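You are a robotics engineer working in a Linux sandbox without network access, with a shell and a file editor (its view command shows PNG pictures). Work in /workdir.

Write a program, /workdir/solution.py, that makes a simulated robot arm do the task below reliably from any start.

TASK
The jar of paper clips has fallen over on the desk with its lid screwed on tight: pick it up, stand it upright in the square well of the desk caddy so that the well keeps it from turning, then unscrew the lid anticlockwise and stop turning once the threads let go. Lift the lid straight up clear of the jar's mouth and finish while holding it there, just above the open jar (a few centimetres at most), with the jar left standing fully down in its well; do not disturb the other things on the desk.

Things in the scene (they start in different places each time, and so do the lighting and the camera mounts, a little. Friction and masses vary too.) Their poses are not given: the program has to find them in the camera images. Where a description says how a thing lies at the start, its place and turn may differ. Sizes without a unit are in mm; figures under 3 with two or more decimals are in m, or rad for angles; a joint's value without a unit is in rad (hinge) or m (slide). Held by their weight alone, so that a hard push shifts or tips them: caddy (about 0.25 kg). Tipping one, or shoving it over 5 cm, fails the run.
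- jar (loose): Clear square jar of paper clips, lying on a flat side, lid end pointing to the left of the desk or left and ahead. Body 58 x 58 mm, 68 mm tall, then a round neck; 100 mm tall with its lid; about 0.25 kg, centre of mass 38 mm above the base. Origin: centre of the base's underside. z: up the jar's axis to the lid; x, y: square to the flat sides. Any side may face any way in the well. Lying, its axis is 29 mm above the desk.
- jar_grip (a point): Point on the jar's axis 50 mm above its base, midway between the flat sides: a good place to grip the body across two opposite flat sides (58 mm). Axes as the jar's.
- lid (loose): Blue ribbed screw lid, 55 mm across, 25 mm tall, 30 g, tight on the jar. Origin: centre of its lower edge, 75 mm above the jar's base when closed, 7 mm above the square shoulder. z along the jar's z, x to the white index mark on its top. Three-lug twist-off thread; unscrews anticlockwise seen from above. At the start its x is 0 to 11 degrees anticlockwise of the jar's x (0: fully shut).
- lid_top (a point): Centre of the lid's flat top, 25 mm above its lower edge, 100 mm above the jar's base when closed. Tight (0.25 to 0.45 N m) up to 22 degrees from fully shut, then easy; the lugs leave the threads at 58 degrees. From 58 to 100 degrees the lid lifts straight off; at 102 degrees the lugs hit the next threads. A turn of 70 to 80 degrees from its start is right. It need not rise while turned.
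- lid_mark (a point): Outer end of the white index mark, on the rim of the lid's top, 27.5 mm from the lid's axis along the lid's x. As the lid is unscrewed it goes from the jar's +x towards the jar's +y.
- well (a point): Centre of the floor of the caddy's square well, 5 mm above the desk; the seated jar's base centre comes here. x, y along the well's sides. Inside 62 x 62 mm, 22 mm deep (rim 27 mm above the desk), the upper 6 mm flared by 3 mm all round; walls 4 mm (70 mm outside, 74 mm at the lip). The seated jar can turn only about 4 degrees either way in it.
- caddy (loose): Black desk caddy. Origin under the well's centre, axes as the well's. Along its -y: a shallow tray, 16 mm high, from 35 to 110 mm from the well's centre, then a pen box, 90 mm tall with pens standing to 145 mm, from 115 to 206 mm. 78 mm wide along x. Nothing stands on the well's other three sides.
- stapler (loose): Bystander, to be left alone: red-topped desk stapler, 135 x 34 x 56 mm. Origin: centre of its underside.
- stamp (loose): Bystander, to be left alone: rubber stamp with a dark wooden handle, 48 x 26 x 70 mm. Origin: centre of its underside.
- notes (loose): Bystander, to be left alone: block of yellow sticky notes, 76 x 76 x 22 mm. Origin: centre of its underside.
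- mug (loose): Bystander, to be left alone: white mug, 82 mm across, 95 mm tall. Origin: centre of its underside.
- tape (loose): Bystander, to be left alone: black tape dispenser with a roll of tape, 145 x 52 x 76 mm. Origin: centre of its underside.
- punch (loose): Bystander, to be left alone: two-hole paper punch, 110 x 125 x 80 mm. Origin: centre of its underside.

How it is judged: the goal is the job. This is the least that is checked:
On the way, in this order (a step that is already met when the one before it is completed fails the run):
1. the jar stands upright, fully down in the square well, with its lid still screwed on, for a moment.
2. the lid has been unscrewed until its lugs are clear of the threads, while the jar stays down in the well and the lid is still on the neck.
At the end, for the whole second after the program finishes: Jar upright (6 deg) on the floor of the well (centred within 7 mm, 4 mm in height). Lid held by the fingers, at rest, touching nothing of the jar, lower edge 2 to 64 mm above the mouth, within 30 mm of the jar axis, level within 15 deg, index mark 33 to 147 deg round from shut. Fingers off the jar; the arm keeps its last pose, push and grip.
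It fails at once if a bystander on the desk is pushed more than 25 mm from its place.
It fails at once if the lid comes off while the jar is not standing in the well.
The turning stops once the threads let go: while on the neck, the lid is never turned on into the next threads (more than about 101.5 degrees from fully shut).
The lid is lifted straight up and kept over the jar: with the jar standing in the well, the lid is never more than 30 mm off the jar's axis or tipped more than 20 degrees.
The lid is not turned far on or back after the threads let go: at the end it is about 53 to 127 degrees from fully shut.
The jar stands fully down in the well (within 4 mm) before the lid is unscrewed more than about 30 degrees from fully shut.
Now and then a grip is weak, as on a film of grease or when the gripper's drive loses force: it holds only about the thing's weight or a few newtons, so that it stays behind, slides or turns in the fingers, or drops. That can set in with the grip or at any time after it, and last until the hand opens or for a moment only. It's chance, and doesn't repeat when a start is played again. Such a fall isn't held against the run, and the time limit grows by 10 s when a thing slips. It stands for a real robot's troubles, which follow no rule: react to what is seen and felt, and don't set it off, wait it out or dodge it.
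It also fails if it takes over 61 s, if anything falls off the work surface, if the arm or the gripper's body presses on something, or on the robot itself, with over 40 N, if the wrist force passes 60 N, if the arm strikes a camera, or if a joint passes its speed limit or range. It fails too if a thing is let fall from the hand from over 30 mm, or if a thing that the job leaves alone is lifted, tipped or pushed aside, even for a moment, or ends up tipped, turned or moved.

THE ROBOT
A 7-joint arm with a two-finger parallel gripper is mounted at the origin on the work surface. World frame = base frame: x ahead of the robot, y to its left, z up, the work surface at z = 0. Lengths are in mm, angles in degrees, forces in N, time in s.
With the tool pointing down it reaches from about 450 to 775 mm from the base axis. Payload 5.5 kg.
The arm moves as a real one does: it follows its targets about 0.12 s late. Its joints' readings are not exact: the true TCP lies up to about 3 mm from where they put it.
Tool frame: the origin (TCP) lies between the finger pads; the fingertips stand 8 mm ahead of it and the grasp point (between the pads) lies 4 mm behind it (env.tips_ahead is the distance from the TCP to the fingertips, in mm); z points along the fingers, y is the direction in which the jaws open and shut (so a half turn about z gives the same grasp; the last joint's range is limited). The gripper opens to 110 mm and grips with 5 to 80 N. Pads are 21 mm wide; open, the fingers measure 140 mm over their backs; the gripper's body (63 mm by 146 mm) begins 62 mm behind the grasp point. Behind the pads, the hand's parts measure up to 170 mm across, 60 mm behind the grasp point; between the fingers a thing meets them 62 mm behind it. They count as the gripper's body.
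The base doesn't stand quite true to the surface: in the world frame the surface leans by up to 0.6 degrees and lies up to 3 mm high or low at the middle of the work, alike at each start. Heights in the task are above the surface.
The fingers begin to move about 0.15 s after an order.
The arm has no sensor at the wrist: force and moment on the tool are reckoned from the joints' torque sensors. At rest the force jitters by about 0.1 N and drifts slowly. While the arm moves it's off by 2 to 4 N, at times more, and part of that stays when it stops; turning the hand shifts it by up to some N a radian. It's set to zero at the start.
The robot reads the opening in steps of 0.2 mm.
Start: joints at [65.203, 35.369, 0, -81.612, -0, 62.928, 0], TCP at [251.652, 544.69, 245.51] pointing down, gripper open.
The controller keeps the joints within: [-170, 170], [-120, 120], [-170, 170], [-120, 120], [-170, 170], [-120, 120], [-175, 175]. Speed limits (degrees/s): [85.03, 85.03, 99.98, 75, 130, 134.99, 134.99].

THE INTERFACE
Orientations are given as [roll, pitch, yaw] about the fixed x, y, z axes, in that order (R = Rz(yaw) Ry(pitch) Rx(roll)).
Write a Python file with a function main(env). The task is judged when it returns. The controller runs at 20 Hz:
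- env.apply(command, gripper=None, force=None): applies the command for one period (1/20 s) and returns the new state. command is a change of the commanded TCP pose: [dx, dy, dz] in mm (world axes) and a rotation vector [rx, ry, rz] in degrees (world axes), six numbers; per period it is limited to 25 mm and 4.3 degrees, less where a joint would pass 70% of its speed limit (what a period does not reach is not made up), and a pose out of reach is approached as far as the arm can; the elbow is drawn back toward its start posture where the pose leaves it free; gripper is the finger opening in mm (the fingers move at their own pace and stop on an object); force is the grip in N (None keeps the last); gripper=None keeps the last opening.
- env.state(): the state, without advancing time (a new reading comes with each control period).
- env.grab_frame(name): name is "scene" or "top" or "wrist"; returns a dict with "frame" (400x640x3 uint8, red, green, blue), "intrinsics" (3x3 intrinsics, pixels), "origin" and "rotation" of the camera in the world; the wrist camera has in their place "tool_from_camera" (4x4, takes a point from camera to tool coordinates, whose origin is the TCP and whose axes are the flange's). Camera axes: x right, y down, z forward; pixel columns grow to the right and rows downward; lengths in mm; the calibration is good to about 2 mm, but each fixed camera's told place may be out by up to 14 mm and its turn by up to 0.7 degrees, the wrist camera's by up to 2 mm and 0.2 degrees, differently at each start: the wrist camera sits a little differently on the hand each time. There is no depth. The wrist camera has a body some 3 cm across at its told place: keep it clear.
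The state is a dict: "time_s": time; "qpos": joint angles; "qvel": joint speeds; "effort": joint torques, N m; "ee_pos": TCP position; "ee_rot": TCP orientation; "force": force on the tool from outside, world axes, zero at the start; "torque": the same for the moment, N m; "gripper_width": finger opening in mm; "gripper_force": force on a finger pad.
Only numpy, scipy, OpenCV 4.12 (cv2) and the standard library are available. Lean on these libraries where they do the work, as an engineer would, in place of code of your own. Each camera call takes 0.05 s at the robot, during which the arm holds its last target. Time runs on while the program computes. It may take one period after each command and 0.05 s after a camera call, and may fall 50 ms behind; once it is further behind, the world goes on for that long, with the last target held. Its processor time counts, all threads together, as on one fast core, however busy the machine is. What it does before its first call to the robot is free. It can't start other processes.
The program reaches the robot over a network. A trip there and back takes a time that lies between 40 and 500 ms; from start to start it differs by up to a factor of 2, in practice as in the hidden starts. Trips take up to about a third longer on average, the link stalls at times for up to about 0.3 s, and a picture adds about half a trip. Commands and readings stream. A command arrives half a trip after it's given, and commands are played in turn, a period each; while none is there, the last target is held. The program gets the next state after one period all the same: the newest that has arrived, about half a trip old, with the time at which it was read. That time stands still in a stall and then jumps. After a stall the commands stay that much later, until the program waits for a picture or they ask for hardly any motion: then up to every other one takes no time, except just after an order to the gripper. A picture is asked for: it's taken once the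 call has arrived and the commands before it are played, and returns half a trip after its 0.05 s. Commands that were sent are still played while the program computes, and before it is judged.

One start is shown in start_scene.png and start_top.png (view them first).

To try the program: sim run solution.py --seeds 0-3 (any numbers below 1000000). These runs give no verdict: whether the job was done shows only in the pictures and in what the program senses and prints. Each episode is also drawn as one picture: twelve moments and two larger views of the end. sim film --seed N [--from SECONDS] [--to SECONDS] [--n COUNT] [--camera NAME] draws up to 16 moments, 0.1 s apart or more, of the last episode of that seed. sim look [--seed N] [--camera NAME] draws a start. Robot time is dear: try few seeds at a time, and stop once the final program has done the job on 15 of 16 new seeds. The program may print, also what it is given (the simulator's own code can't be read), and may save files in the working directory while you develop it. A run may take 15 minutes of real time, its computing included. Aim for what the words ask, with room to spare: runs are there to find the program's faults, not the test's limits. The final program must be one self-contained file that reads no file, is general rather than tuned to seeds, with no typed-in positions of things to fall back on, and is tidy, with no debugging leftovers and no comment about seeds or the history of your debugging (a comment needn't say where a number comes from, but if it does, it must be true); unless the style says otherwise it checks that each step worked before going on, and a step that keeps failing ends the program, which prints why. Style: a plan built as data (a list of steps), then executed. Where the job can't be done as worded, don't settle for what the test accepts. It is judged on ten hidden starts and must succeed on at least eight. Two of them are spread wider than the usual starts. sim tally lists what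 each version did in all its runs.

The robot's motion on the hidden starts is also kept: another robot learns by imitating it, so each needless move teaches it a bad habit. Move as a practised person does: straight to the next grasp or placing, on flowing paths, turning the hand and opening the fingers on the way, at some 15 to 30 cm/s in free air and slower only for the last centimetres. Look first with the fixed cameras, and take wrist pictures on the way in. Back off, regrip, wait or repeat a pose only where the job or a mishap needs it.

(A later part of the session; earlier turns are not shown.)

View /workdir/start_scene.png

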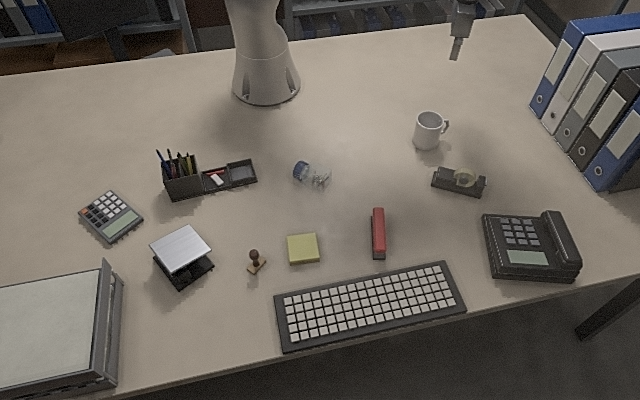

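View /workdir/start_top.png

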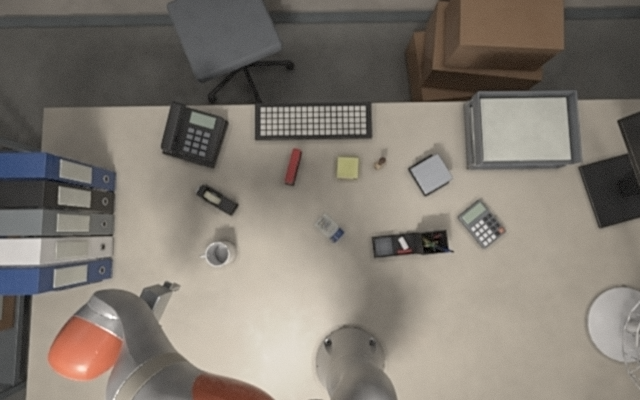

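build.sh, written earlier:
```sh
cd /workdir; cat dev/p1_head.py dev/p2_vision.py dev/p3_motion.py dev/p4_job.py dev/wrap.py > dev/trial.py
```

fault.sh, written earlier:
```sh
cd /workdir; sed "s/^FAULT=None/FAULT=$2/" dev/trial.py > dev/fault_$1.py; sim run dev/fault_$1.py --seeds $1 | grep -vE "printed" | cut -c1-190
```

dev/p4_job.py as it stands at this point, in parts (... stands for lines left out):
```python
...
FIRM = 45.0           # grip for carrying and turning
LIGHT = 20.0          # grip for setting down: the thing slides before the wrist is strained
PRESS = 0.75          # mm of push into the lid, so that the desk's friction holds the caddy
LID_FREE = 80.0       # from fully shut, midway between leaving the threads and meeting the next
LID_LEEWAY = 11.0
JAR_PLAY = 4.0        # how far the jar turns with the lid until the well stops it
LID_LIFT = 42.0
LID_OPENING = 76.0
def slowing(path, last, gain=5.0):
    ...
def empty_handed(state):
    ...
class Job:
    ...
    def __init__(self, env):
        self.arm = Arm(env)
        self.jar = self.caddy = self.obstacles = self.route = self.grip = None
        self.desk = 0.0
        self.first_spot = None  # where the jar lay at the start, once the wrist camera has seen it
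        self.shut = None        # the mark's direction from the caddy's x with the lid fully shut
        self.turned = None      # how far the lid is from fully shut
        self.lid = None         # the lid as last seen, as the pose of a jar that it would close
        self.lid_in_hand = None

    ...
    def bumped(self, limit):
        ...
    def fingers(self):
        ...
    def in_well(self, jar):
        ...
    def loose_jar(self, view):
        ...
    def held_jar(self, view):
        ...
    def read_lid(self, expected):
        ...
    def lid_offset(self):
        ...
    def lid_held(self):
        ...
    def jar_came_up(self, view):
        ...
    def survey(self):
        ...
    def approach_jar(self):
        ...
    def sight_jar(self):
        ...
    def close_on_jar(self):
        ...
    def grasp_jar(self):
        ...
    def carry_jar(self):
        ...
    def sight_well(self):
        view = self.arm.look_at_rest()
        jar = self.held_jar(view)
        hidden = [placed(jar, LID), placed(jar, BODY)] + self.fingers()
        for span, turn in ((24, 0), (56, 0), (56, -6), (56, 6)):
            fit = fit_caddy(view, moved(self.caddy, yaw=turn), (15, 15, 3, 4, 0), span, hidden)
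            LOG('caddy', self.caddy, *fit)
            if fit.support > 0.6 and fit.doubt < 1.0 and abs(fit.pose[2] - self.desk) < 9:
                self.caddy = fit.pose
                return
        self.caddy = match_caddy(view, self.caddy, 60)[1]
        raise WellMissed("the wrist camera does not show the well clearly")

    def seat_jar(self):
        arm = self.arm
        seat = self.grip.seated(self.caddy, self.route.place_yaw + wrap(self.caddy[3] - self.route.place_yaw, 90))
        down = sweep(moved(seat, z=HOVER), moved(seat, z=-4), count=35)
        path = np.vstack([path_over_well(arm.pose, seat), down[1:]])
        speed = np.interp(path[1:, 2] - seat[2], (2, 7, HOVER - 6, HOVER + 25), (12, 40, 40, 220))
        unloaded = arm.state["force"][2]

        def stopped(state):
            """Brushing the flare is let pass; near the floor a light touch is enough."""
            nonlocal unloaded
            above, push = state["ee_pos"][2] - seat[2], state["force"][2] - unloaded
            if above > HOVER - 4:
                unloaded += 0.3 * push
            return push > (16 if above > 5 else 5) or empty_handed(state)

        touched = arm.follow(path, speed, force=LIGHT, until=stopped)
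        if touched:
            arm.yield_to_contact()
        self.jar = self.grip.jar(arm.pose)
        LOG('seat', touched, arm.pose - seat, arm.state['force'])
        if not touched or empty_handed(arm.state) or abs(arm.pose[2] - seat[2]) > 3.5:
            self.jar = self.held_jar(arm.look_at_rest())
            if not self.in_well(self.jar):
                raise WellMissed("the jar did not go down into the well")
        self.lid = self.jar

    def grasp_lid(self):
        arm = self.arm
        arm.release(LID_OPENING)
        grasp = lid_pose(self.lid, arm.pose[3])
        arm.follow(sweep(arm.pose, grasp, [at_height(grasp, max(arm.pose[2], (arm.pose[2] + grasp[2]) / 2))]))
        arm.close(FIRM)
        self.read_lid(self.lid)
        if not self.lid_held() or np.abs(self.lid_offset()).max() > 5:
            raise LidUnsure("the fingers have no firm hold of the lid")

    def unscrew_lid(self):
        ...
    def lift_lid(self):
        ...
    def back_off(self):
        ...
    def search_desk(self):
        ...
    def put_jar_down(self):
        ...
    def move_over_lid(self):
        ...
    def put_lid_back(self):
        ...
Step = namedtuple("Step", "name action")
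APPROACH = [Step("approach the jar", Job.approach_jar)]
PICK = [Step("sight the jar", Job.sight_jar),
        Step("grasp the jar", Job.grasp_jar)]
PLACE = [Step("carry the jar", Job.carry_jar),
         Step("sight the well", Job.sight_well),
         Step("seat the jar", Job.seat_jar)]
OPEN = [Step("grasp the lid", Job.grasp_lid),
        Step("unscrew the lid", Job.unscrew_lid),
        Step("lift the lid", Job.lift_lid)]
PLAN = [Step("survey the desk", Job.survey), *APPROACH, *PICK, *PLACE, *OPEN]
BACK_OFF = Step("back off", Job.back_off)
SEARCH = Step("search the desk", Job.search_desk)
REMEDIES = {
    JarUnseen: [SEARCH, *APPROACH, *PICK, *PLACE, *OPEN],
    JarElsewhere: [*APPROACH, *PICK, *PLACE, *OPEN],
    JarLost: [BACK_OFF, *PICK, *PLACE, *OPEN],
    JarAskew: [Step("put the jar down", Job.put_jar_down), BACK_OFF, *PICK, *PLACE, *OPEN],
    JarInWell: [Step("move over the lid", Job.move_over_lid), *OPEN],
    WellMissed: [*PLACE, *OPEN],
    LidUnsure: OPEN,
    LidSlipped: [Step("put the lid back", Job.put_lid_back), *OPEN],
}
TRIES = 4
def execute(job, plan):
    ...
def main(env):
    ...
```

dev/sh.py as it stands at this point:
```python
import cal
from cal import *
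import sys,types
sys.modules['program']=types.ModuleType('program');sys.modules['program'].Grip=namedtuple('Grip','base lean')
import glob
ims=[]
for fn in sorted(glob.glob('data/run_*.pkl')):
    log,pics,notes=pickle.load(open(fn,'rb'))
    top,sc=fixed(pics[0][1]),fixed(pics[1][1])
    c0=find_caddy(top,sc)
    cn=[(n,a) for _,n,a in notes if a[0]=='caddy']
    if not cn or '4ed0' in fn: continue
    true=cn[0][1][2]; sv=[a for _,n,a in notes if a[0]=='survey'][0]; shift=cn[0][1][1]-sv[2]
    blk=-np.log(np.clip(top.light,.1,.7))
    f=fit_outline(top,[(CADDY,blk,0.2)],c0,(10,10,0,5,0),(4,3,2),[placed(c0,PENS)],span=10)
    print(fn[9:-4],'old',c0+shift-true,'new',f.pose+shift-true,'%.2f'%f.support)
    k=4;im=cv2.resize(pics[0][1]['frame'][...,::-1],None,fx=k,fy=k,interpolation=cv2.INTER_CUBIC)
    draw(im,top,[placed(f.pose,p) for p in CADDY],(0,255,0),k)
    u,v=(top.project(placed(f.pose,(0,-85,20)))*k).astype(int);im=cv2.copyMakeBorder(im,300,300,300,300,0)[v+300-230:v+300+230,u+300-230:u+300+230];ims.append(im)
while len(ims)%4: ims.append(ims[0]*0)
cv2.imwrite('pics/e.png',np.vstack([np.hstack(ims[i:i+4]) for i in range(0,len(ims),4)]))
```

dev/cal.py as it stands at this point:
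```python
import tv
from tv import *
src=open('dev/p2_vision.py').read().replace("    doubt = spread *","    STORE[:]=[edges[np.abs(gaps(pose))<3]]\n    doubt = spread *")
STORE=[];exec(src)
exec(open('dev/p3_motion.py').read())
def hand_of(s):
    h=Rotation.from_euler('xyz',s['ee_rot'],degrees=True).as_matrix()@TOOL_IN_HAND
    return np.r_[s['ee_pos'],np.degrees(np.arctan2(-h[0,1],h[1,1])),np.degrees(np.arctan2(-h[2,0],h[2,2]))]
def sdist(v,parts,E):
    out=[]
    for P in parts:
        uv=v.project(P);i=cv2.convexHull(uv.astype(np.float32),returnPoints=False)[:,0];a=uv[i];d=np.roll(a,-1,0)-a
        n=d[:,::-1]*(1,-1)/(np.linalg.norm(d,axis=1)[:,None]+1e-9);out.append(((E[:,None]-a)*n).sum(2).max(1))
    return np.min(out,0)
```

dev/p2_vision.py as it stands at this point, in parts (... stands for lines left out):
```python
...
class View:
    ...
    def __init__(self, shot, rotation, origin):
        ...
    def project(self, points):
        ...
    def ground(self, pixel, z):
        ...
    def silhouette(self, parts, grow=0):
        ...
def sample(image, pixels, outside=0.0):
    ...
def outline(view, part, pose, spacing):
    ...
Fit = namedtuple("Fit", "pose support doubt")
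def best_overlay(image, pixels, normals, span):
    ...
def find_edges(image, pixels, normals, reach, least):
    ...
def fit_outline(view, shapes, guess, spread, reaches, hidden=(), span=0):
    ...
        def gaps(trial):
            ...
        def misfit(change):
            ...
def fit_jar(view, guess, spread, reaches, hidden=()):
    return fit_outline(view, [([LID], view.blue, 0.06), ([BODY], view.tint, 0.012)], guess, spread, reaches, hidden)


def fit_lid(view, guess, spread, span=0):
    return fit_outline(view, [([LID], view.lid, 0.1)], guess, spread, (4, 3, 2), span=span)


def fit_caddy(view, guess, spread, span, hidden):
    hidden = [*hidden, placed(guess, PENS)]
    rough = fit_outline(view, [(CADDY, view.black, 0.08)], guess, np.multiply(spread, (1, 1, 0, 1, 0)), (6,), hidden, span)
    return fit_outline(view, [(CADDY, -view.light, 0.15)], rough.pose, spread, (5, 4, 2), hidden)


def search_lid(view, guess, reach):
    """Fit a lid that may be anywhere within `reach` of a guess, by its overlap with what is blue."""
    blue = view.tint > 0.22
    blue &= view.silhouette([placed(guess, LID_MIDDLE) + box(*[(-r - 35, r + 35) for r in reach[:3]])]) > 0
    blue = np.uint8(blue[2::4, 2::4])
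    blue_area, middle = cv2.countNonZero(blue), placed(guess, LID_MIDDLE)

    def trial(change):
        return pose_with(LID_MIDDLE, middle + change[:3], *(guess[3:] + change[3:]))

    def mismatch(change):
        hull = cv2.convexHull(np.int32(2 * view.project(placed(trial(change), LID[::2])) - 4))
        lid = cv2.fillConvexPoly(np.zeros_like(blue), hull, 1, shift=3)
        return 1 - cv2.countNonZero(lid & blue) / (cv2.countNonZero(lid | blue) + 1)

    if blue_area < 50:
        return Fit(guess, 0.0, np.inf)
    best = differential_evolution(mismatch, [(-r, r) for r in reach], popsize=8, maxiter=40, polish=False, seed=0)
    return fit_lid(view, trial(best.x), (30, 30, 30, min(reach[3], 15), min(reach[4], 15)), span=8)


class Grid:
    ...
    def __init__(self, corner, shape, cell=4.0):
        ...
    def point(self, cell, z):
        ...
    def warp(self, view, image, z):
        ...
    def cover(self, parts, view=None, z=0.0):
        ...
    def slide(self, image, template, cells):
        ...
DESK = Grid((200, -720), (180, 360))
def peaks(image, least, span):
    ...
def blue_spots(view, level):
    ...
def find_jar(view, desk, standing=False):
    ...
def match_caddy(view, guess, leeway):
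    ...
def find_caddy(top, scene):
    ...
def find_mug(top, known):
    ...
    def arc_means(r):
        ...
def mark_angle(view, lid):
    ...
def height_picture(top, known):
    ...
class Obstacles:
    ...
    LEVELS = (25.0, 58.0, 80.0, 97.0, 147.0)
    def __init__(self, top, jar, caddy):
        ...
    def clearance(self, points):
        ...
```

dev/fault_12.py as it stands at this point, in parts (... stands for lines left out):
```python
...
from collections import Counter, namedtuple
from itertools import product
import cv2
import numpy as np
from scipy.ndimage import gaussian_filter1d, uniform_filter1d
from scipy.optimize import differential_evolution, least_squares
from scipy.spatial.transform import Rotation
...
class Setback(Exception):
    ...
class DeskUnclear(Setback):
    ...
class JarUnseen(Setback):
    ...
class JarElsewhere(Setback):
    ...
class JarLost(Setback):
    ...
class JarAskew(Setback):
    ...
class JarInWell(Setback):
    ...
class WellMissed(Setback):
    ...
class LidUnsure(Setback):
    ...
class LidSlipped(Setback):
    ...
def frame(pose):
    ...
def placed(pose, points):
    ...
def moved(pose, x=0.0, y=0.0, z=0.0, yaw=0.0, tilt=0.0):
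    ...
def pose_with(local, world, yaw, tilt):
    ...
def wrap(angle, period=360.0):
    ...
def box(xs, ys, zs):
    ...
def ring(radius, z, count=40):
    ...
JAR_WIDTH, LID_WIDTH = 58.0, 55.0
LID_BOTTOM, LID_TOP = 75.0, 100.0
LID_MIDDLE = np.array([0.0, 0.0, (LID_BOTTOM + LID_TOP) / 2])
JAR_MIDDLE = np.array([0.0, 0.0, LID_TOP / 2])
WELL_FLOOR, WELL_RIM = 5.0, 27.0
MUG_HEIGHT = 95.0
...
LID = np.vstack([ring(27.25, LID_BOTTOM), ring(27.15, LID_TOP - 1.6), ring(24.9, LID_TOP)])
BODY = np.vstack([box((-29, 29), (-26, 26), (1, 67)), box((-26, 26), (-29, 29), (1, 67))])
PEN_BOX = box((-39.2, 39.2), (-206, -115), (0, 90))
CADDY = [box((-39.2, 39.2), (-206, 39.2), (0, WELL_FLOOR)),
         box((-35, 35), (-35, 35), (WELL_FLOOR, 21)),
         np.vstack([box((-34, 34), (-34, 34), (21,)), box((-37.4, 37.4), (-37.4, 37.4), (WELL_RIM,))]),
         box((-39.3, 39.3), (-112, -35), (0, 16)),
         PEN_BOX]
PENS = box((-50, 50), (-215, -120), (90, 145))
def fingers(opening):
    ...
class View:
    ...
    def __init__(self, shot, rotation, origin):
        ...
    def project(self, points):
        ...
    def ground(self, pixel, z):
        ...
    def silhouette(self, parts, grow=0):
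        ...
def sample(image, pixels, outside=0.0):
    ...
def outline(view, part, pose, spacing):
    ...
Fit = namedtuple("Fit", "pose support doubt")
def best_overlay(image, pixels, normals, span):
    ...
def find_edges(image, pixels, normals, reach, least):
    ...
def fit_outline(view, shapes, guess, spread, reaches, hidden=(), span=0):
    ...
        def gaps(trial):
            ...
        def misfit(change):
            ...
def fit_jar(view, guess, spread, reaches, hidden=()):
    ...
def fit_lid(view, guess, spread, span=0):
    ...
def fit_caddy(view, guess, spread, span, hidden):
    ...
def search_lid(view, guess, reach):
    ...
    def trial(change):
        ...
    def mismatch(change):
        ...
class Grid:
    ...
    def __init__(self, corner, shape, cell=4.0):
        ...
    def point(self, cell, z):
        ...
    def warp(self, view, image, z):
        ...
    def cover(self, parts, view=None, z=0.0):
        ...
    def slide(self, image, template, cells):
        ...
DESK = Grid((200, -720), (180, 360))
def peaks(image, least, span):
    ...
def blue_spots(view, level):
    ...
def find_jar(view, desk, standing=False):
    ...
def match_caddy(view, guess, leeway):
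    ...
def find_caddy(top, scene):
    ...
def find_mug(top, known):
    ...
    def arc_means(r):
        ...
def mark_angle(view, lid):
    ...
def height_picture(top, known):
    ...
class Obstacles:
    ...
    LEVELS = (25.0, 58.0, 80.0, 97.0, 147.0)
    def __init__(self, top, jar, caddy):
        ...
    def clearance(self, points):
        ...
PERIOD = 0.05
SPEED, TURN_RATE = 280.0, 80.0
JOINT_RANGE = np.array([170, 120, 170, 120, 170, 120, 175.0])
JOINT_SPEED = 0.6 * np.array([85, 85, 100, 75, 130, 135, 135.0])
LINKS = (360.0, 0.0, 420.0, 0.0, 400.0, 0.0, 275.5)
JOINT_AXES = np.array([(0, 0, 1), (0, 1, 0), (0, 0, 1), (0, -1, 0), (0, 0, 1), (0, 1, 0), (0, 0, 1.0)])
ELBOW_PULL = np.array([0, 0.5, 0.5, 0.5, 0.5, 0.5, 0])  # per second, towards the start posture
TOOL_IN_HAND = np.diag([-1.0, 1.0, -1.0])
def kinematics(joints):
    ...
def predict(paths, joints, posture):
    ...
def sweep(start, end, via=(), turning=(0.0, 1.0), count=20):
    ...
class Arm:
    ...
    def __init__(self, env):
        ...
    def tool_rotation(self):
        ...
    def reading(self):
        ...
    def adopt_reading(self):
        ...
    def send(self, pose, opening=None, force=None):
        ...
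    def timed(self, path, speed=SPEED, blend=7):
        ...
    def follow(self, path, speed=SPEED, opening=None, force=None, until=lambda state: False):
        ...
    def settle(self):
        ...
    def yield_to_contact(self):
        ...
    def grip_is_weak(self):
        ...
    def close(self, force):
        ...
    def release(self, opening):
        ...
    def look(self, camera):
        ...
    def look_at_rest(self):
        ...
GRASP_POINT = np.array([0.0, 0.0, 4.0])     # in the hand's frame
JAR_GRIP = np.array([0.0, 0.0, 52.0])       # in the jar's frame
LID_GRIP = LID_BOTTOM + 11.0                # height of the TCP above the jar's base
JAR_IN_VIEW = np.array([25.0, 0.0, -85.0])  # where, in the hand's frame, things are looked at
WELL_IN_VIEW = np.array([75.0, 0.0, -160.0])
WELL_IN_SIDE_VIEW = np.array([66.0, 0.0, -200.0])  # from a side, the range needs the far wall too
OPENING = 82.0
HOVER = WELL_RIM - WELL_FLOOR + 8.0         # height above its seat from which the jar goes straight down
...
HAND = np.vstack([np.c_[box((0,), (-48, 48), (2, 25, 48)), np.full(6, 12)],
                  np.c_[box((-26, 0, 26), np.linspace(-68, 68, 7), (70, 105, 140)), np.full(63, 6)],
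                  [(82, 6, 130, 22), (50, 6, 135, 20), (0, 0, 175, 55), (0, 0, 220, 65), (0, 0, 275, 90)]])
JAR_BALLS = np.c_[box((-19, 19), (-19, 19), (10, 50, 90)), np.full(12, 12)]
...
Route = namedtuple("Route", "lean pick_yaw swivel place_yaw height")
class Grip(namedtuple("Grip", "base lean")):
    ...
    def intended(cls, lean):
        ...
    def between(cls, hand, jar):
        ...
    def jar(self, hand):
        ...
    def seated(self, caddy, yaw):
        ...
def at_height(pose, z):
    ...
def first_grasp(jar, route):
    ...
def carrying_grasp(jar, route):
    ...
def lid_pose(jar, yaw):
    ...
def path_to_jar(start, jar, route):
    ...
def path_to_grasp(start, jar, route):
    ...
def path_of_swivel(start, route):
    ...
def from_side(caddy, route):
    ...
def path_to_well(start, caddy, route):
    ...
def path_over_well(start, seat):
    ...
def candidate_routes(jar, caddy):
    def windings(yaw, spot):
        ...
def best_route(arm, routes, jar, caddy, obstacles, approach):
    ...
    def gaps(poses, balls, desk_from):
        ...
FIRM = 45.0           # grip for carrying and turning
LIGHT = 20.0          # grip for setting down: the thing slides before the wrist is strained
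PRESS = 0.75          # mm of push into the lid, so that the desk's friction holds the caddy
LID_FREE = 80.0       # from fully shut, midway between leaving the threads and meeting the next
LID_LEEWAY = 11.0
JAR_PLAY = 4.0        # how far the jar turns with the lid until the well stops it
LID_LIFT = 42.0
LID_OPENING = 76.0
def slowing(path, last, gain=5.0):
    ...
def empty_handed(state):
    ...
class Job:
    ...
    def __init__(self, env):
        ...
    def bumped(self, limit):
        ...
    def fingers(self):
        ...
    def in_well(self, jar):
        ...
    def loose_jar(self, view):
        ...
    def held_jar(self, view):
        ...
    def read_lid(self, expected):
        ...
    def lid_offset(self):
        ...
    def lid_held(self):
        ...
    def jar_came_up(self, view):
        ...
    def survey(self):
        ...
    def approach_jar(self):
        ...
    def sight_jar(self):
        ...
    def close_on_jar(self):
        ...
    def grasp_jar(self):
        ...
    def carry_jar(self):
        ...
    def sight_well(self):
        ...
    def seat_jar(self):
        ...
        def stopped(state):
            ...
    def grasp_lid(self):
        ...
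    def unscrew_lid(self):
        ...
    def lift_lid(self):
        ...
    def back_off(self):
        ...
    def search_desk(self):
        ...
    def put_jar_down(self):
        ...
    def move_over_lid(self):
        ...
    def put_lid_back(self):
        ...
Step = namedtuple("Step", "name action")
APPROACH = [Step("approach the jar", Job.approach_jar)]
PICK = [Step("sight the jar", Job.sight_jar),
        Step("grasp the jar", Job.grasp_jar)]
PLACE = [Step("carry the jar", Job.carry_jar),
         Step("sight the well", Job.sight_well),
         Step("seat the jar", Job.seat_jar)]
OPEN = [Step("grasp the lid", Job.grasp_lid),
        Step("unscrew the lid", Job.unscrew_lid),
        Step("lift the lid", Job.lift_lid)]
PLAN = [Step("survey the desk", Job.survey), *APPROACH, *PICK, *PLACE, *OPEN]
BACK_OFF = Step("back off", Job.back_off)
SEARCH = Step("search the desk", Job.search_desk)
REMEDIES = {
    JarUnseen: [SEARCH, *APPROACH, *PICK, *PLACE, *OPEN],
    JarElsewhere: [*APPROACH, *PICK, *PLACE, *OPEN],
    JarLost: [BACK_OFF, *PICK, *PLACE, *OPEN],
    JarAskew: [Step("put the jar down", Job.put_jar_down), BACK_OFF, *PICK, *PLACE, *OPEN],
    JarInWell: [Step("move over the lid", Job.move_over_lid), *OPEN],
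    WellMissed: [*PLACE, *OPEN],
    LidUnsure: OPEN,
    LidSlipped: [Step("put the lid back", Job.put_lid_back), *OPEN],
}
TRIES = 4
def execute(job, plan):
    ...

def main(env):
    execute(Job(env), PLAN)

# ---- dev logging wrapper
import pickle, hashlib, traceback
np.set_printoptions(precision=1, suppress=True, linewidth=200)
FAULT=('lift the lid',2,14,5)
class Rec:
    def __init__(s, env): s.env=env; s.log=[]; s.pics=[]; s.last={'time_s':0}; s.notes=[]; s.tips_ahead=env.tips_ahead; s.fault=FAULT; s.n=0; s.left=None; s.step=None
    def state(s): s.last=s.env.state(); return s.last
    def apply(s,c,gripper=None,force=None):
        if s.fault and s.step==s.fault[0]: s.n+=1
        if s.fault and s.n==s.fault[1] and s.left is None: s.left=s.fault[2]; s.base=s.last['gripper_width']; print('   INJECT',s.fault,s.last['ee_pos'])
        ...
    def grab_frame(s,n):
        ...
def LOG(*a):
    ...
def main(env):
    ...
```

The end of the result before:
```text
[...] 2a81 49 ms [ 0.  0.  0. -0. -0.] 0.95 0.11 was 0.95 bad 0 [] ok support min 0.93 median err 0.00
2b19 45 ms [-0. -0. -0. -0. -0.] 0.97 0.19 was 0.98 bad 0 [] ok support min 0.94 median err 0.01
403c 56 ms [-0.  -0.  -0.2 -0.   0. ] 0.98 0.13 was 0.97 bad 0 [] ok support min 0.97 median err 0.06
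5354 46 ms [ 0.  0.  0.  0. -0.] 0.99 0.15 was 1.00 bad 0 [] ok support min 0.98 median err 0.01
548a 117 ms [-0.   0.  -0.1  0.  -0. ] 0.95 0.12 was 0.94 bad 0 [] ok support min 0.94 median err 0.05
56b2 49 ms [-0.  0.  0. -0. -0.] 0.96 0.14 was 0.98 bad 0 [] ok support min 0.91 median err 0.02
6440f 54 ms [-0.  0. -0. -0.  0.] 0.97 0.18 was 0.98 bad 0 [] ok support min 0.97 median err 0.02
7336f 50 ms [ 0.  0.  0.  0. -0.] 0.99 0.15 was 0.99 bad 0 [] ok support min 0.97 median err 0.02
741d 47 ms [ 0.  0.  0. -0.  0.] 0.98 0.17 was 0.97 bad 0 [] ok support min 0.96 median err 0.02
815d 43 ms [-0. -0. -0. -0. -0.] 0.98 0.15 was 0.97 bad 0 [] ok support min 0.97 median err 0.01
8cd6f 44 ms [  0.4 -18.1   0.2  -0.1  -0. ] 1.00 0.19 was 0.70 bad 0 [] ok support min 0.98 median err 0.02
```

```bash
cd /workdir; cat > dev/jam.py <<'E'
from cal import *
import sys,types
sys.modules['program']=types.ModuleType('program');sys.modules['program'].Grip=namedtuple('Grip','base lean')
for tag in sys.argv[1:]:
    log,pics,notes=pickle.load(open(f'data/run_{tag}.pkl','rb'))
    k,a=[(k,a) for k,n,a in notes if a[0]=='seat'][0];print(tag,a)
    h=hand_of(log[k-1][3]);F=frame(np.r_[0,0,0,h[3],0]);zs=h[2]-a[2][2]
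    for l in log[k-26:k+3]:
        s=l[3];print('%.2f dz %.1f'%(s['time_s'],s['ee_pos'][2]-zs),np.array(s['force'])@F,np.round(np.array(s['torque'])@F*1000))
E
python3 dev/jam.py 7336f 741d 1d63
```

```text
7336f ['seat', True, array([-0. , -0.3,  4.2, -0. , -0.1]), array([ 3. , -5.9,  7.5])]
14.62 dz 55.4 [ 0.4  3.2 -3. ] [-582. 1362.   16.]
14.68 dz 55.7 [-0.3  3.3 -1.1] [-422. 1360.   51.]
14.72 dz 55.3 [ 0.7  3.2 -1. ] [-411. 1512.  -63.]
14.78 dz 54.3 [-0.4  3.6 -2.6] [-656. 1372.   79.]
14.82 dz 52.5 [ 1.2  3.6 -2.8] [-602. 1643. -144.]
14.88 dz 49.6 [ 2.5  3.4 -2.3] [-437. 1905. -331.]
14.93 dz 46.5 [ 1.7  2.3 -2.6] [-299. 1819. -183.]
14.98 dz 43.1 [ 2.   3.8 -3.7] [-602. 1926. -327.]
15.03 dz 39.4 [ 2.1  4.5 -4.8] [-808. 1937. -354.]
15.08 dz 35.8 [ 1.8  4.4 -2.6] [-504. 2041. -354.]
15.13 dz 32.3 [ 1.8  3.8 -3.5] [-525. 2052. -353.]
15.18 dz 29.7 [ 2.   3.5 -2.8] [-439. 2068. -354.]
15.23 dz 26.5 [ 1.4  2.8 -2.4] [-320. 2033. -291.]
15.28 dz 24.4 [ 1.2  3.  -2. ] [-320. 2036. -291.]
15.32 dz 22.5 [ 1.2  3.3 -2.4] [-368. 2047. -308.]
15.38 dz 19.6 [ 1.9  2.9 -2.7] [-389. 2115. -382.]
15.43 dz 17.6 [ 1.8  3.2 -3.6] [-570. 2049. -395.]
15.47 dz 15.9 [3.  3.9 1.1] [-505. 1162. -369.]
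15.53 dz 14.4 [ 5.9  3.1 12.5] [-427. -401. -409.]
15.58 dz 12.4 [ 6.   3.3 12. ] [-391. -220. -447.]
15.63 dz 10.6 [ 5.1  3.8 10.1] [-571. -123. -383.]
15.68 dz 8.9 [4.2 3.4 8.9] [-566.  -69. -271.]
15.73 dz 7.5 [4.7 3.5 9.3] [-412.  180. -351.]
15.78 dz 6.4 [4.8 4.  8.5] [-530.  304. -425.]
15.83 dz 5.1 [5.  4.4 7.7] [-647.  390. -458.]
15.88 dz 4.2 [5.6 3.6 7.5] [-525.  514. -502.]
15.93 dz 3.5 [ 5.5  3.7 12.2] [-376. -333. -423.]
16.27 dz 5.0 [ 2.2  2.9 -2.9] [-437. 2151. -434.]
16.33 dz 5.1 [ 2.2  3.5 -3.5] [-472. 2170. -449.]
741d ['seat', True, array([ 0. ,  0. , -1.3, -0. , -0. ]), array([-4.4,  5.5, 12.6])]
7.85 dz 40.3 [ 1.1 -5.3 -4.8] [ 521. 1898.   62.]
7.89 dz 37.5 [-0.1 -6.3 -5.6] [ 619. 1831.    7.]
7.94 dz 34.0 [-0.6 -5.8 -4.8] [ 517. 1831.  -28.]
8.00 dz 30.2 [ 0.9 -6.4 -5. ] [ 608. 1949.   93.]
8.05 dz 27.3 [ 1.6 -5.5 -5. ] [ 565. 2002.  148.]
8.11 dz 24.3 [ 1.1 -6.6 -4.4] [ 618. 1986.  134.]
8.15 dz 22.4 [-0.1 -7.1 -3.5] [ 589. 1925.   84.]
8.20 dz 20.2 [ 0.1 -8.  -3.6] [ 663. 1924.  120.]
8.25 dz 18.1 [-0.2 -6.7 -3.1] [ 559. 1888.   59.]
8.31 dz 15.7 [ 0.3 -6.6 -4.1] [ 628. 1937.  111.]
8.35 dz 14.1 [ 1.1 -7.6 -3.8] [ 665. 1969.  156.]
8.39 dz 12.4 [ 0.  -7.2 -3.8] [ 630. 1906.   86.]
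8.46 dz 10.0 [ 0.3 -6.4 -4.3] [ 619. 1943.  114.]
8.50 dz 8.5 [ 0.6 -6.5 -3.6] [ 576. 1976.  129.]
8.55 dz 7.0 [ 0.5 -6.7 -4.2] [ 644. 1941.  108.]
8.59 dz 5.8 [-1.  -7.  -3.6] [ 597. 1830.   15.]
8.65 dz 4.4 [-0.8 -7.2 -3.6] [ 608. 1860.   39.]
8.70 dz 3.4 [-1.  -6.7 -3.7] [ 560. 1843.   15.]
8.75 dz 2.6 [-0.6 -6.  -3.1] [ 496. 1873.   30.]
8.81 dz 1.7 [-0.8 -5.8 -3. ] [ 502. 1851.   30.]
8.84 dz 1.3 [-1.3 -5.6 -3.2] [ 481. 1805.  -23.]
8.89 dz 0.6 [-1.1 -5.2 -3.3] [ 453. 1810.  -10.]
8.95 dz -0.1 [-0.8 -5.7 -3.8] [ 504. 1843.   19.]
8.99 dz -0.6 [-0.7 -5.  -4.2] [ 520. 1833.    8.]
9.05 dz -1.2 [-2.1 -4.1  4.4] [432. 291. 300.]
9.10 dz -1.3 [-4.2 -5.7 12.6] [ 115. -901.   24.]
9.15 dz -1.5 [-4.9 -3.1 16.5] [  288. -1473.   504.]
9.19 dz -1.6 [-5.3 -3.9 17.3] [  178. -1581.   274.]
9.25 dz -1.4 [-0.1 -4.   2.8] [479. 807. 346.]
1d63 ['seat', True, array([ 0. ,  0. ,  0.9, -0.1, -0. ]), array([-3.3,  1.3, 28.1])]
8.93 dz 61.4 [7.3 3.3 1.1] [ 693.  395. -360.]
8.97 dz 56.7 [6.4 2.2 0.2] [ 560.  607. -408.]
9.02 dz 52.0 [6.8 3.6 0.5] [ 651.  581. -186.]
9.08 dz 44.8 [7.1 4.6 0.5] [685. 640. -78.]
9.12 dz 40.6 [ 7.   3.9 -0.5] [ 578.  789. -236.]
9.18 dz 35.5 [ 8.1  4.5 -0.5] [ 587.  823. -306.]
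9.23 dz 31.7 [7.5 5.  1.4] [807. 549. -82.]
9.28 dz 28.4 [6.6 5.  0.9] [703. 679.  61.]
9.33 dz 25.6 [7.  5.2 0.4] [585. 823. -10.]
9.37 dz 23.9 [7.  5.  0.7] [610. 793. -61.]
9.43 dz 20.9 [6.7 5.4 1.2] [665. 735. 104.]
9.47 dz 19.4 [7.1 5.2 1. ] [621. 751. -66.]
9.53 dz 17.0 [7.2 4.5 1.6] [ 721.  633. -153.]
9.58 dz 14.7 [5.6 3.9 1.7] [680. 691. -94.]
9.62 dz 13.0 [6.9 4.3 1.9] [ 727.  638. -192.]
9.68 dz 10.8 [7.  3.4 2. ] [ 751.  606. -332.]
9.73 dz 9.1 [7.4 3.2 0.9] [ 615.  762. -408.]
9.78 dz 7.5 [7.  3.9 1.1] [ 662.  717. -273.]
9.81 dz 6.7 [7.  3.3 1.2] [ 638.  751. -378.]
9.88 dz 5.0 [7.3 3.  1.2] [ 654.  710. -499.]
9.93 dz 3.8 [7.8 2.6 0.9] [ 589.  782. -623.]
9.98 dz 2.9 [7.1 2.3 0.8] [ 592.  769. -600.]
10.03 dz 2.2 [6.8 2.  1. ] [ 562.  812. -616.]
10.07 dz 1.6 [6.9 1.2 1.6] [ 672.  673. -773.]
10.13 dz 1.0 [ 3.   0.5 19.6] [  965. -1527.  -783.]
10.18 dz 0.9 [ 3.  -1.9 28.1] [  666. -2719. -1150.]
10.23 dz 0.7 [ 0.1 -0.5 41. ] [  537. -4144.  -839.]
10.28 dz 0.8 [ 5.4 -0.3 24.1] [  508. -2414.  -891.]
10.33 dz 1.0 [8.  0.8 8.6] [ 646. -495. -821.]
```

```bash
cd /workdir; python3 - <<'E'
s=open('dev/p4_job.py').read()
a=s.index("    def seat_jar(self):");b=s.index("    def grasp_lid(self):")
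s=s[:a]+'''    def seat_jar(self):
        arm = self.arm
        yaw = self.route.place_yaw + wrap(self.caddy[3] - self.route.place_yaw, 90)
        heading = frame((0, 0, 0, yaw, 0))
        seat = moved(self.grip.seated(self.caddy, yaw), *heading @ self.aim)
        down = sweep(moved(seat, z=HOVER), moved(seat, z=-4), count=35)
        path = np.vstack([path_over_well(arm.pose, seat), down[1:]])
        speed = np.interp(path[1:, 2] - seat[2], (2, 7, HOVER - 6, HOVER + 25), (12, 40, 40, 220))
        unloaded, snag = np.array(arm.state["force"]), np.zeros(3)

        def stopped(state):
            """Brushing the flare is let pass; near the floor a light touch is enough."""
            above, push = state["ee_pos"][2] - seat[2], state["force"] - unloaded
            if above > HOVER - 4:
                unloaded[:] += 0.3 * push
            if above > 5 and push[2] > max(8, snag[2]):
                snag[:] = push
            return push[2] > (16 if above > 5 else 5) or empty_handed(state)

        touched = arm.follow(path, speed, force=LIGHT, until=stopped)
        if touched:
            arm.yield_to_contact()
        self.jar = moved(self.grip.jar(arm.pose), *heading @ -self.aim)
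        LOG('seat', touched, arm.pose - seat, arm.state['force'], snag @ heading)
        if not touched or snag.any() or empty_handed(arm.state) or abs(arm.pose[2] - seat[2]) > 3.5:
            self.aim[:2] += np.clip(0.4 * snag @ heading, -1.5, 1.5)[:2]  # next time, away from the wall that pushed
            self.jar = self.held_jar(arm.look_at_rest())
            if not self.in_well(self.jar):
                raise WellMissed("the jar did not go down into the well")
        self.lid = self.jar

'''+s[b:]
s=s.replace('''        self.shut = None  ''','''        self.aim = np.array([1.5, 0.0, 0.0])  # past the well's centre, as the jar's base tends to fall short
        self.shut = None  ''')
s=s.replace("        self.lid_in_hand = None\n","")
s=s.replace('''        for span, turn in ((24, 0), (56, 0), (56, -6), (56, 6)):
            fit = fit_caddy(view, moved(self.caddy, yaw=turn), (15, 15, 3, 4, 0), span, hidden)''','''        for turn in (0, -6, 6):
            fit = fit_caddy(view, moved(self.caddy, yaw=turn), (15, 15, 3, 4, 0), 56, hidden)''')
s=s.replace("fit.support > 0.6 and fit.doubt","fit.support > 0.72 and fit.doubt")
open('dev/p4_job.py','w').write(s)
E
cat > dev/sh3.py <<'E'
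import cal
from cal import *
import sys,types
sys.modules['program']=types.ModuleType('program');sys.modules['program'].Grip=namedtuple('Grip','base lean')
import glob
for fn in sorted(glob.glob('data/run_*.pkl')):
    log,pics,notes=pickle.load(open(fn,'rb'))
    cn=[(n,a) for _,n,a in notes if a[0]=='caddy']
    if not cn or '4ed0' in fn: continue
    c=cn[-1][1][2];c0=c;j=None
    for _,n,a in notes:
        if a[0]!='lid': continue
        v=wrist(*pics[n-1][1:3]);j=a[2] if j is None else j
        hid=[placed(a[2],LID),placed(j,BODY)]+[placed(a[1],f) for f in fingers(55)]
        t=time.time();f=fit_caddy(v,c,(3,3,0,5,0),10,hid);t=time.time()-t
        print(fn[9:-4],'%.0f ms'%(t*1e3),'new',f.pose-c0,'%.2f %.2f'%f[1:],'old',a[4]-c0,a[5]);
        if f.support>.5:c=f.pose
E
python3 dev/sh3.py
```

```text
1d63 30 ms new [ 3.1 -1.5  0.  -0.2 -0. ] 0.97 0.11 old [ 2.6 -1.1  1.9 -0.2 -0. ] 0.98
1d63 21 ms new [ 1.  -2.4  0.   2.3 -0. ] 0.78 2.92 old [ 3.5 -2.3 -5.   0.3 -0. ] 0.93
1d63 23 ms new [ 1.8 -4.7  0.   0.6 -0. ] 0.94 2.94 old [ 1.8 -1.9  2.6  0.1 -0. ] 0.92
2a81 22 ms new [ 1.1 -0.2 -0.  -0.1 -0. ] 0.97 2.97 old [ 1.1 -0.2 -0.  -0.1 -0. ] 0.96
2a81 18 ms new [ 1.1 -0.2 -0.  -0.1 -0. ] 0.97 2.97 old [ 1.1 -0.2 -0.  -0.1 -0. ] 0.97
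2a81 23 ms new [ 1.9  0.9 -0.   0.8 -0. ] 0.61 0.12 old [ 1.9  1.1 -0.   0.9 -0. ] 0.62
2a81 22 ms new [ 2.   0.8 -0.   0.5 -0. ] 0.47 0.11 old [ 2.   0.9 -0.   0.5 -0. ] 0.49
2b19 19 ms new [ 2.3 -0.4  0.  -0.3  0. ] 0.91 2.97 old [ 2.3 -0.4  0.  -0.3  0. ] 0.91
2b19 21 ms new [0.4 0.5 0.  0.3 0. ] 0.87 0.08 old [0.4 0.5 0.  0.4 0. ] 0.9
2b19 20 ms new [0.4 0.3 0.  0.1 0. ] 0.71 0.09 old [0.4 0.3 0.  0.1 0. ] 0.73
403c 16 ms new [ 1.3 -0.1 -0.  -0.4 -0. ] 0.99 3.00 old [ 1.3 -0.1 -0.5 -0.4  0. ] 0.99
403c 17 ms new [ 0.6 -0.5 -0.  -0.2 -0. ] 0.99 0.07 old [ 0.5 -0.5 -0.6 -0.1  0. ] 0.99
403c 18 ms new [ 0.8 -0.7 -0.  -0.4 -0. ] 0.99 0.08 old [ 0.6 -0.7 -0.7 -0.4  0. ] 0.99
5354 17 ms new [ 1.  -0.3  0.  -0.   0. ] 0.96 2.87 old [ 1.  -0.3  0.  -0.   0. ] 0.96
5354 18 ms new [-0.4 -0.3  0.   0.6  0. ] 0.98 0.08 old [-0.4 -0.3  0.   0.6  0. ] 0.97
5354 18 ms new [-0.2 -0.3  0.   0.3  0. ] 0.91 0.09 old [-0.2 -0.3  0.   0.3  0. ] 0.91
548a 20 ms new [ 2.  -0.1  0.  -0.1 -0. ] 0.99 0.08 old [ 1.9 -0.   0.6 -0.1 -0. ] 0.98
548a 18 ms new [ 9.2 -4.8  0.  -0.  -0. ] 0.52 0.20 old [ 1.8  0.   0.8 -0.1  0. ] 0.99
548a 20 ms new [ 3.  -6.   0.   0.4 -0. ] 0.86 2.95 old [ 0.5 -0.3 -7.9  0.2  0. ] 0.88
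548a 19 ms new [ 3.1 -6.   0.   0.3 -0. ] 0.81 2.95 old [ 2.2  1.3  1.1 -0.1  0. ] 0.62
56b2 17 ms new [ 1.4 -0.2 -0.  -0.4  0. ] 0.94 2.98 old [ 1.4 -0.2 -0.  -0.4  0. ] 0.94
56b2 17 ms new [-6.3 -4.3 -0.  -0.2 -0. ] 0.52 0.19 old [ 0.5  0.4 -0.  -0.1 -0. ] 0.98
56b2 23 ms new [-7.8  0.9 -0.   2.7 -0. ] 0.73 0.11 old [ 0.4  0.5  0.  -0.  -0. ] 0.98
6440f 18 ms new [ 1.1  0.  -0.  -0.  -0. ] 0.85 3.01 old [0.2 0.  0.  2.2 0. ] 0.68
6440f 17 ms new [ 0.2 -2.  -0.   0.3 -0. ] 0.95 0.07 old [ 0.2 -2.  -0.   0.3 -0. ] 0.94
6440f 18 ms new [ 0.2 -2.1 -0.   0.  -0. ] 0.79 0.08 old [ 0.2 -2.1 -0.   0.  -0. ] 0.79
7336f 18 ms new [ 1.  -0.1 -0.  -0.2 -0. ] 0.96 2.99 old [ 1.2 -0.1 -0.  -0.3  0. ] 0.97
7336f 18 ms new [-1.7  1.7 -0.   0.3 -0. ] 0.91 0.08 old [-1.7  1.7 -0.   0.3 -0. ] 0.91
7336f 18 ms new [-1.5  1.8 -0.   0.1 -0. ] 0.60 0.09 old [-1.5  1.9 -0.   0.1 -0. ] 0.61
741d 15 ms new [ 1.  -0.3 -0.   0.1 -0. ] 0.96 2.90 old [ 1.  -0.3 -0.   0.  -0. ] 0.96
741d 16 ms new [ 0.9 -0.2 -0.   0.1 -0. ] 0.95 2.90 old [ 0.9 -0.2 -0.   0.1 -0. ] 0.95
741d 18 ms new [ 1.4 -0.5 -0.   0.4 -0. ] 0.74 0.08 old [ 1.4 -0.5 -0.   0.4 -0. ] 0.71
741d 18 ms new [ 1.5 -0.5 -0.   0.3 -0. ] 0.50 0.09 old [ 1.5 -0.5 -0.   0.3 -0. ] 0.51
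815d 19 ms new [1.4 0.  0.  0.1 0. ] 0.97 3.01 old [ 1.6  0.   0.  -0.   0. ] 0.97
815d 17 ms new [-1.1  1.6 -0.   0.6 -0. ] 0.89 0.08 old [-1.1  1.6 -0.   0.6  0. ] 0.88
815d 17 ms new [-1.   1.6 -0.   0.4  0. ] 0.55 0.09 old [-1.   1.8 -0.   0.4  0. ] 0.57
```

```bash
cd /workdir; python3 - <<'E'
s=open('dev/p2_vision.py').read()
a=s.index("def fit_caddy");b=s.index("def search_lid")
s=s[:a]+'''def fit_caddy(view, guess, spread, span, hidden):
    """A wide search for the caddy needs its blackness, so as not to take its shadow for it."""
    hidden, level = [*hidden, placed(guess, PENS)], np.multiply(spread, (1, 1, 0, 1, 0))
    fine = (CADDY, -view.light, 0.15)
    coarse = (CADDY, view.black, 0.08) if span > 20 else fine
    guess = fit_outline(view, [coarse], guess, level, (6,), hidden, span).pose
    return fit_outline(view, [fine], guess, spread, (5, 4, 2), hidden)


'''+s[b:]
open('dev/p2_vision.py','w').write(s)
E
python3 dev/sh3.py | cut -c1-120; sh dev/build.sh;  sh dev/fault.sh 12 "('lift the lid',2,14,5)"
```

```text
1d63 27 ms new [ 3.1 -1.5  0.  -0.2 -0. ] 0.98 0.11 old [ 2.6 -1.1  1.9 -0.2 -0. ] 0.98
1d63 23 ms new [ 1.2 -2.5  0.   0.9 -0. ] 0.95 0.27 old [ 3.5 -2.3 -5.   0.3 -0. ] 0.93
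1d63 23 ms new [ 1.4 -3.3  0.   0.6 -0. ] 0.94 0.34 old [ 1.8 -1.9  2.6  0.1 -0. ] 0.92
2a81 18 ms new [ 1.1 -0.2 -0.  -0.1 -0. ] 0.97 2.97 old [ 1.1 -0.2 -0.  -0.1 -0. ] 0.96
2a81 17 ms new [ 1.1 -0.2 -0.  -0.1 -0. ] 0.97 2.97 old [ 1.1 -0.2 -0.  -0.1 -0. ] 0.97
2a81 23 ms new [ 1.9  1.  -0.   0.8 -0. ] 0.61 0.12 old [ 1.9  1.1 -0.   0.9 -0. ] 0.62
2a81 23 ms new [ 2.   0.8 -0.   0.5 -0. ] 0.47 0.11 old [ 2.   0.9 -0.   0.5 -0. ] 0.49
2b19 17 ms new [ 2.3 -0.4  0.  -0.3  0. ] 0.90 2.97 old [ 2.3 -0.4  0.  -0.3  0. ] 0.91
2b19 20 ms new [0.4 0.5 0.  0.3 0. ] 0.87 0.08 old [0.4 0.5 0.  0.4 0. ] 0.9
2b19 20 ms new [0.4 0.3 0.  0.1 0. ] 0.73 0.10 old [0.4 0.3 0.  0.1 0. ] 0.73
403c 16 ms new [ 1.3 -0.1 -0.  -0.4 -0. ] 0.99 3.00 old [ 1.3 -0.1 -0.5 -0.4  0. ] 0.99
403c 16 ms new [ 0.6 -0.5 -0.  -0.2 -0. ] 0.99 0.07 old [ 0.5 -0.5 -0.6 -0.1  0. ] 0.99
403c 16 ms new [ 0.8 -0.7 -0.  -0.4 -0. ] 0.99 0.08 old [ 0.6 -0.7 -0.7 -0.4  0. ] 0.99
5354 17 ms new [ 1.  -0.3  0.  -0.   0. ] 0.96 2.87 old [ 1.  -0.3  0.  -0.   0. ] 0.96
5354 17 ms new [-0.4 -0.3  0.   0.6  0. ] 0.98 0.08 old [-0.4 -0.3  0.   0.6  0. ] 0.97
5354 19 ms new [-0.2 -0.3  0.   0.3  0. ] 0.91 0.09 old [-0.2 -0.3  0.   0.3  0. ] 0.91
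548a 18 ms new [ 2.  -0.1  0.  -0.1 -0. ] 0.99 0.08 old [ 1.9 -0.   0.6 -0.1 -0. ] 0.98
548a 17 ms new [ 2.   0.   0.  -0.1 -0. ] 0.99 0.08 old [ 1.8  0.   0.8 -0.1  0. ] 0.99
548a 21 ms new [ 2.1  0.1  0.  -1.8 -0. ] 0.45 2.97 old [ 0.5 -0.3 -7.9  0.2  0. ] 0.88
548a 19 ms new [ 2.3 -1.4  0.   0.3 -0. ] 0.80 2.96 old [ 2.2  1.3  1.1 -0.1  0. ] 0.62
56b2 16 ms new [ 1.4 -0.2 -0.  -0.4  0. ] 0.94 2.98 old [ 1.4 -0.2 -0.  -0.4  0. ] 0.94
56b2 16 ms new [ 0.5  0.4 -0.  -0.1 -0. ] 0.99 0.07 old [ 0.5  0.4 -0.  -0.1 -0. ] 0.98
56b2 22 ms new [ 0.4  0.5 -0.  -0.  -0. ] 0.98 0.08 old [ 0.4  0.5  0.  -0.  -0. ] 0.98
6440f 21 ms new [ 0.2 -0.  -0.   2.2  0. ] 0.69 3.00 old [0.2 0.  0.  2.2 0. ] 0.68
6440f 17 ms new [ 0.2 -2.  -0.   0.3 -0. ] 0.95 0.07 old [ 0.2 -2.  -0.   0.3 -0. ] 0.94
6440f 17 ms new [ 0.2 -2.1 -0.   0.  -0. ] 0.80 0.08 old [ 0.2 -2.1 -0.   0.  -0. ] 0.79
7336f 15 ms new [ 1.  -0.1 -0.  -0.2 -0. ] 0.96 2.99 old [ 1.2 -0.1 -0.  -0.3  0. ] 0.97
7336f 17 ms new [-1.7  1.7 -0.   0.3 -0. ] 0.90 0.08 old [-1.7  1.7 -0.   0.3 -0. ] 0.91
7336f 18 ms new [-1.5  1.8 -0.   0.1 -0. ] 0.60 0.09 old [-1.5  1.9 -0.   0.1 -0. ] 0.61
741d 15 ms new [ 1.  -0.3 -0.   0.1 -0. ] 0.96 2.90 old [ 1.  -0.3 -0.   0.  -0. ] 0.96
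741d 15 ms new [ 0.9 -0.2 -0.   0.1 -0. ] 0.95 2.90 old [ 0.9 -0.2 -0.   0.1 -0. ] 0.95
741d 21 ms new [ 1.4 -0.5 -0.   0.4 -0. ] 0.71 0.09 old [ 1.4 -0.5 -0.   0.4 -0. ] 0.71
741d 19 ms new [ 1.5 -0.5 -0.   0.3 -0. ] 0.51 0.09 old [ 1.5 -0.5 -0.   0.3 -0. ] 0.51
815d 17 ms new [1.4 0.  0.  0.1 0. ] 0.97 3.01 old [ 1.6  0.   0.  -0.   0. ] 0.97
815d 17 ms new [-1.1  1.6  0.   0.6  0. ] 0.89 0.08 old [-1.1  1.6 -0.   0.6  0. ] 0.88
815d 16 ms new [-1.   1.6 -0.   0.4  0. ] 0.55 0.09 old [-1.   1.8 -0.   0.4  0. ] 0.57
seed 12: ran (19.26 s, 0.83 s of it while the program computed)
  peaks (forces smoothed over 0.04 s; joint_speed as a share of its limit): {'wrist_N': 19.33, 'joint_speed': 0.6}
     0.00 survey the desk
     0.21 survey [559.6 281.3  29.  204.9  90. ] [ 504.8 -113.6   -0.     1.9    0. ]
     0.21 approach the jar
     0.21 route [  65.  -155.1    0.   -88.1  130. ] {'cost': 8.8, 'T': 7.9, 'room': 8.3, 'gap': 20.2, 'n': 108.0, 'm': 16.0}
     3.74 sight the jar
     4.28 jar [559.  269.1  31.6 203.7  90. ] 0.86 0.11
     4.28 route [  70.  -156.3    0.   -88.1  130. ] {'cost': 5.9, 'T': 4.9, 'room': 10.8, 'gap': 22.9, 'n': 54.0, 'm': 10.0}
     4.28 grasp the jar
     5.58 carry the jar
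     7.12 sight the well
     7.42 held [497.5  59.   63.5 -88.1  38.5] 1.0 0.04 [ 0.2  1.1  0.9  0.  -0. ] [0.  0.2 0.3 0.  0.2] 0.98
     7.42 caddy [ 503.4 -124.2    2.6    1.9    0. ] [ 508.4 -131.5    4.1    1.1   -0. ] 0.98 0.16
     7.42 seat the jar
     9.67 seat True [ 0.  -0.2  2.9  0.  -0.1] [ 2.  -3.5 18.1] [0. 0. 0.]
     9.67 grasp the lid
    12.00 lid [ 508.6 -131.9   98.   -88.8   -0. ] [ 508.8 -136.4    9.7  -88.8    0. ] 0.9 [ 509.4 -131.5    4.1    0.6    0. ] 1.0 3.01
    12.00 turned -2.6 [ 4.5  0.2 -2.3]
    12.00 unscrew the lid
    13.87 lid [ 504.2 -135.9   98.    -6.3   -0. ] [ 507.9 -136.2    9.    -6.3   -0. ] 0.94 [ 509.4 -134.2    4.1    1.    -0. ] 0.98 0.07
    13.87 turned 78.95 [ 3.7  0.1 -3.1]
    13.87 lift the lid
       INJECT ('lift the lid', 2, 14, 5) [ 504.2 -135.9   98. ]
    14.99 lid [ 504.2 -135.9  139.9   -6.2   -0. ] [ 510.3 -135.9    9.1    2.    -1.2] 0.88 [ 509.6 -134.2    4.1    0.9   -0. ] 0.99 0.09
    14.99 turned 79.12 [  4.2   0.4 -44.9]
    Setback in 'lift the lid': the lid slipped in the fingers as it was lifted.
    14.99 put the lid back
    15.72 lid [ 504.1 -135.9  140.    -6.2   -0. ] [ 508.6 -136.     8.6   -6.2   -0. ] 0.94 [ 509.7 -134.2    4.1    0.9   -0. ] 0.99 0.09
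    15.72 turned 80.13 [  4.4   0.4 -45.4]
    15.72 grasp the lid
    16.75 lid [ 508.7 -136.1   94.7   -6.2   -0. ] [ 508.2 -135.9    9.1   -6.2   -0. ] 0.83 [ 509.4 -134.3    4.1    0.9   -0. ] 0.98 0.07
    16.75 turned 79.1 [-0.5  0.1  0.4]
    16.75 unscrew the lid
    16.75 lift the lid
    17.88 lid [ 508.7 -136.1  136.5   -6.2   -0. ] [ 508.2 -135.9   50.9   -6.2   -0. ] 0.83 [ 509.5 -134.2    4.1    0.9   -0. ] 0.99 0.08
    17.88 turned 79.12 [-0.6  0.2  0.3]
    17.88 body 0.28 1.0
    Done: the lid is held above the open jar, 79 degrees from shut.
    TAG 8cd6f
seed 12 drawn, picture: /workdir/pics/film_33_12.png
1 run
```

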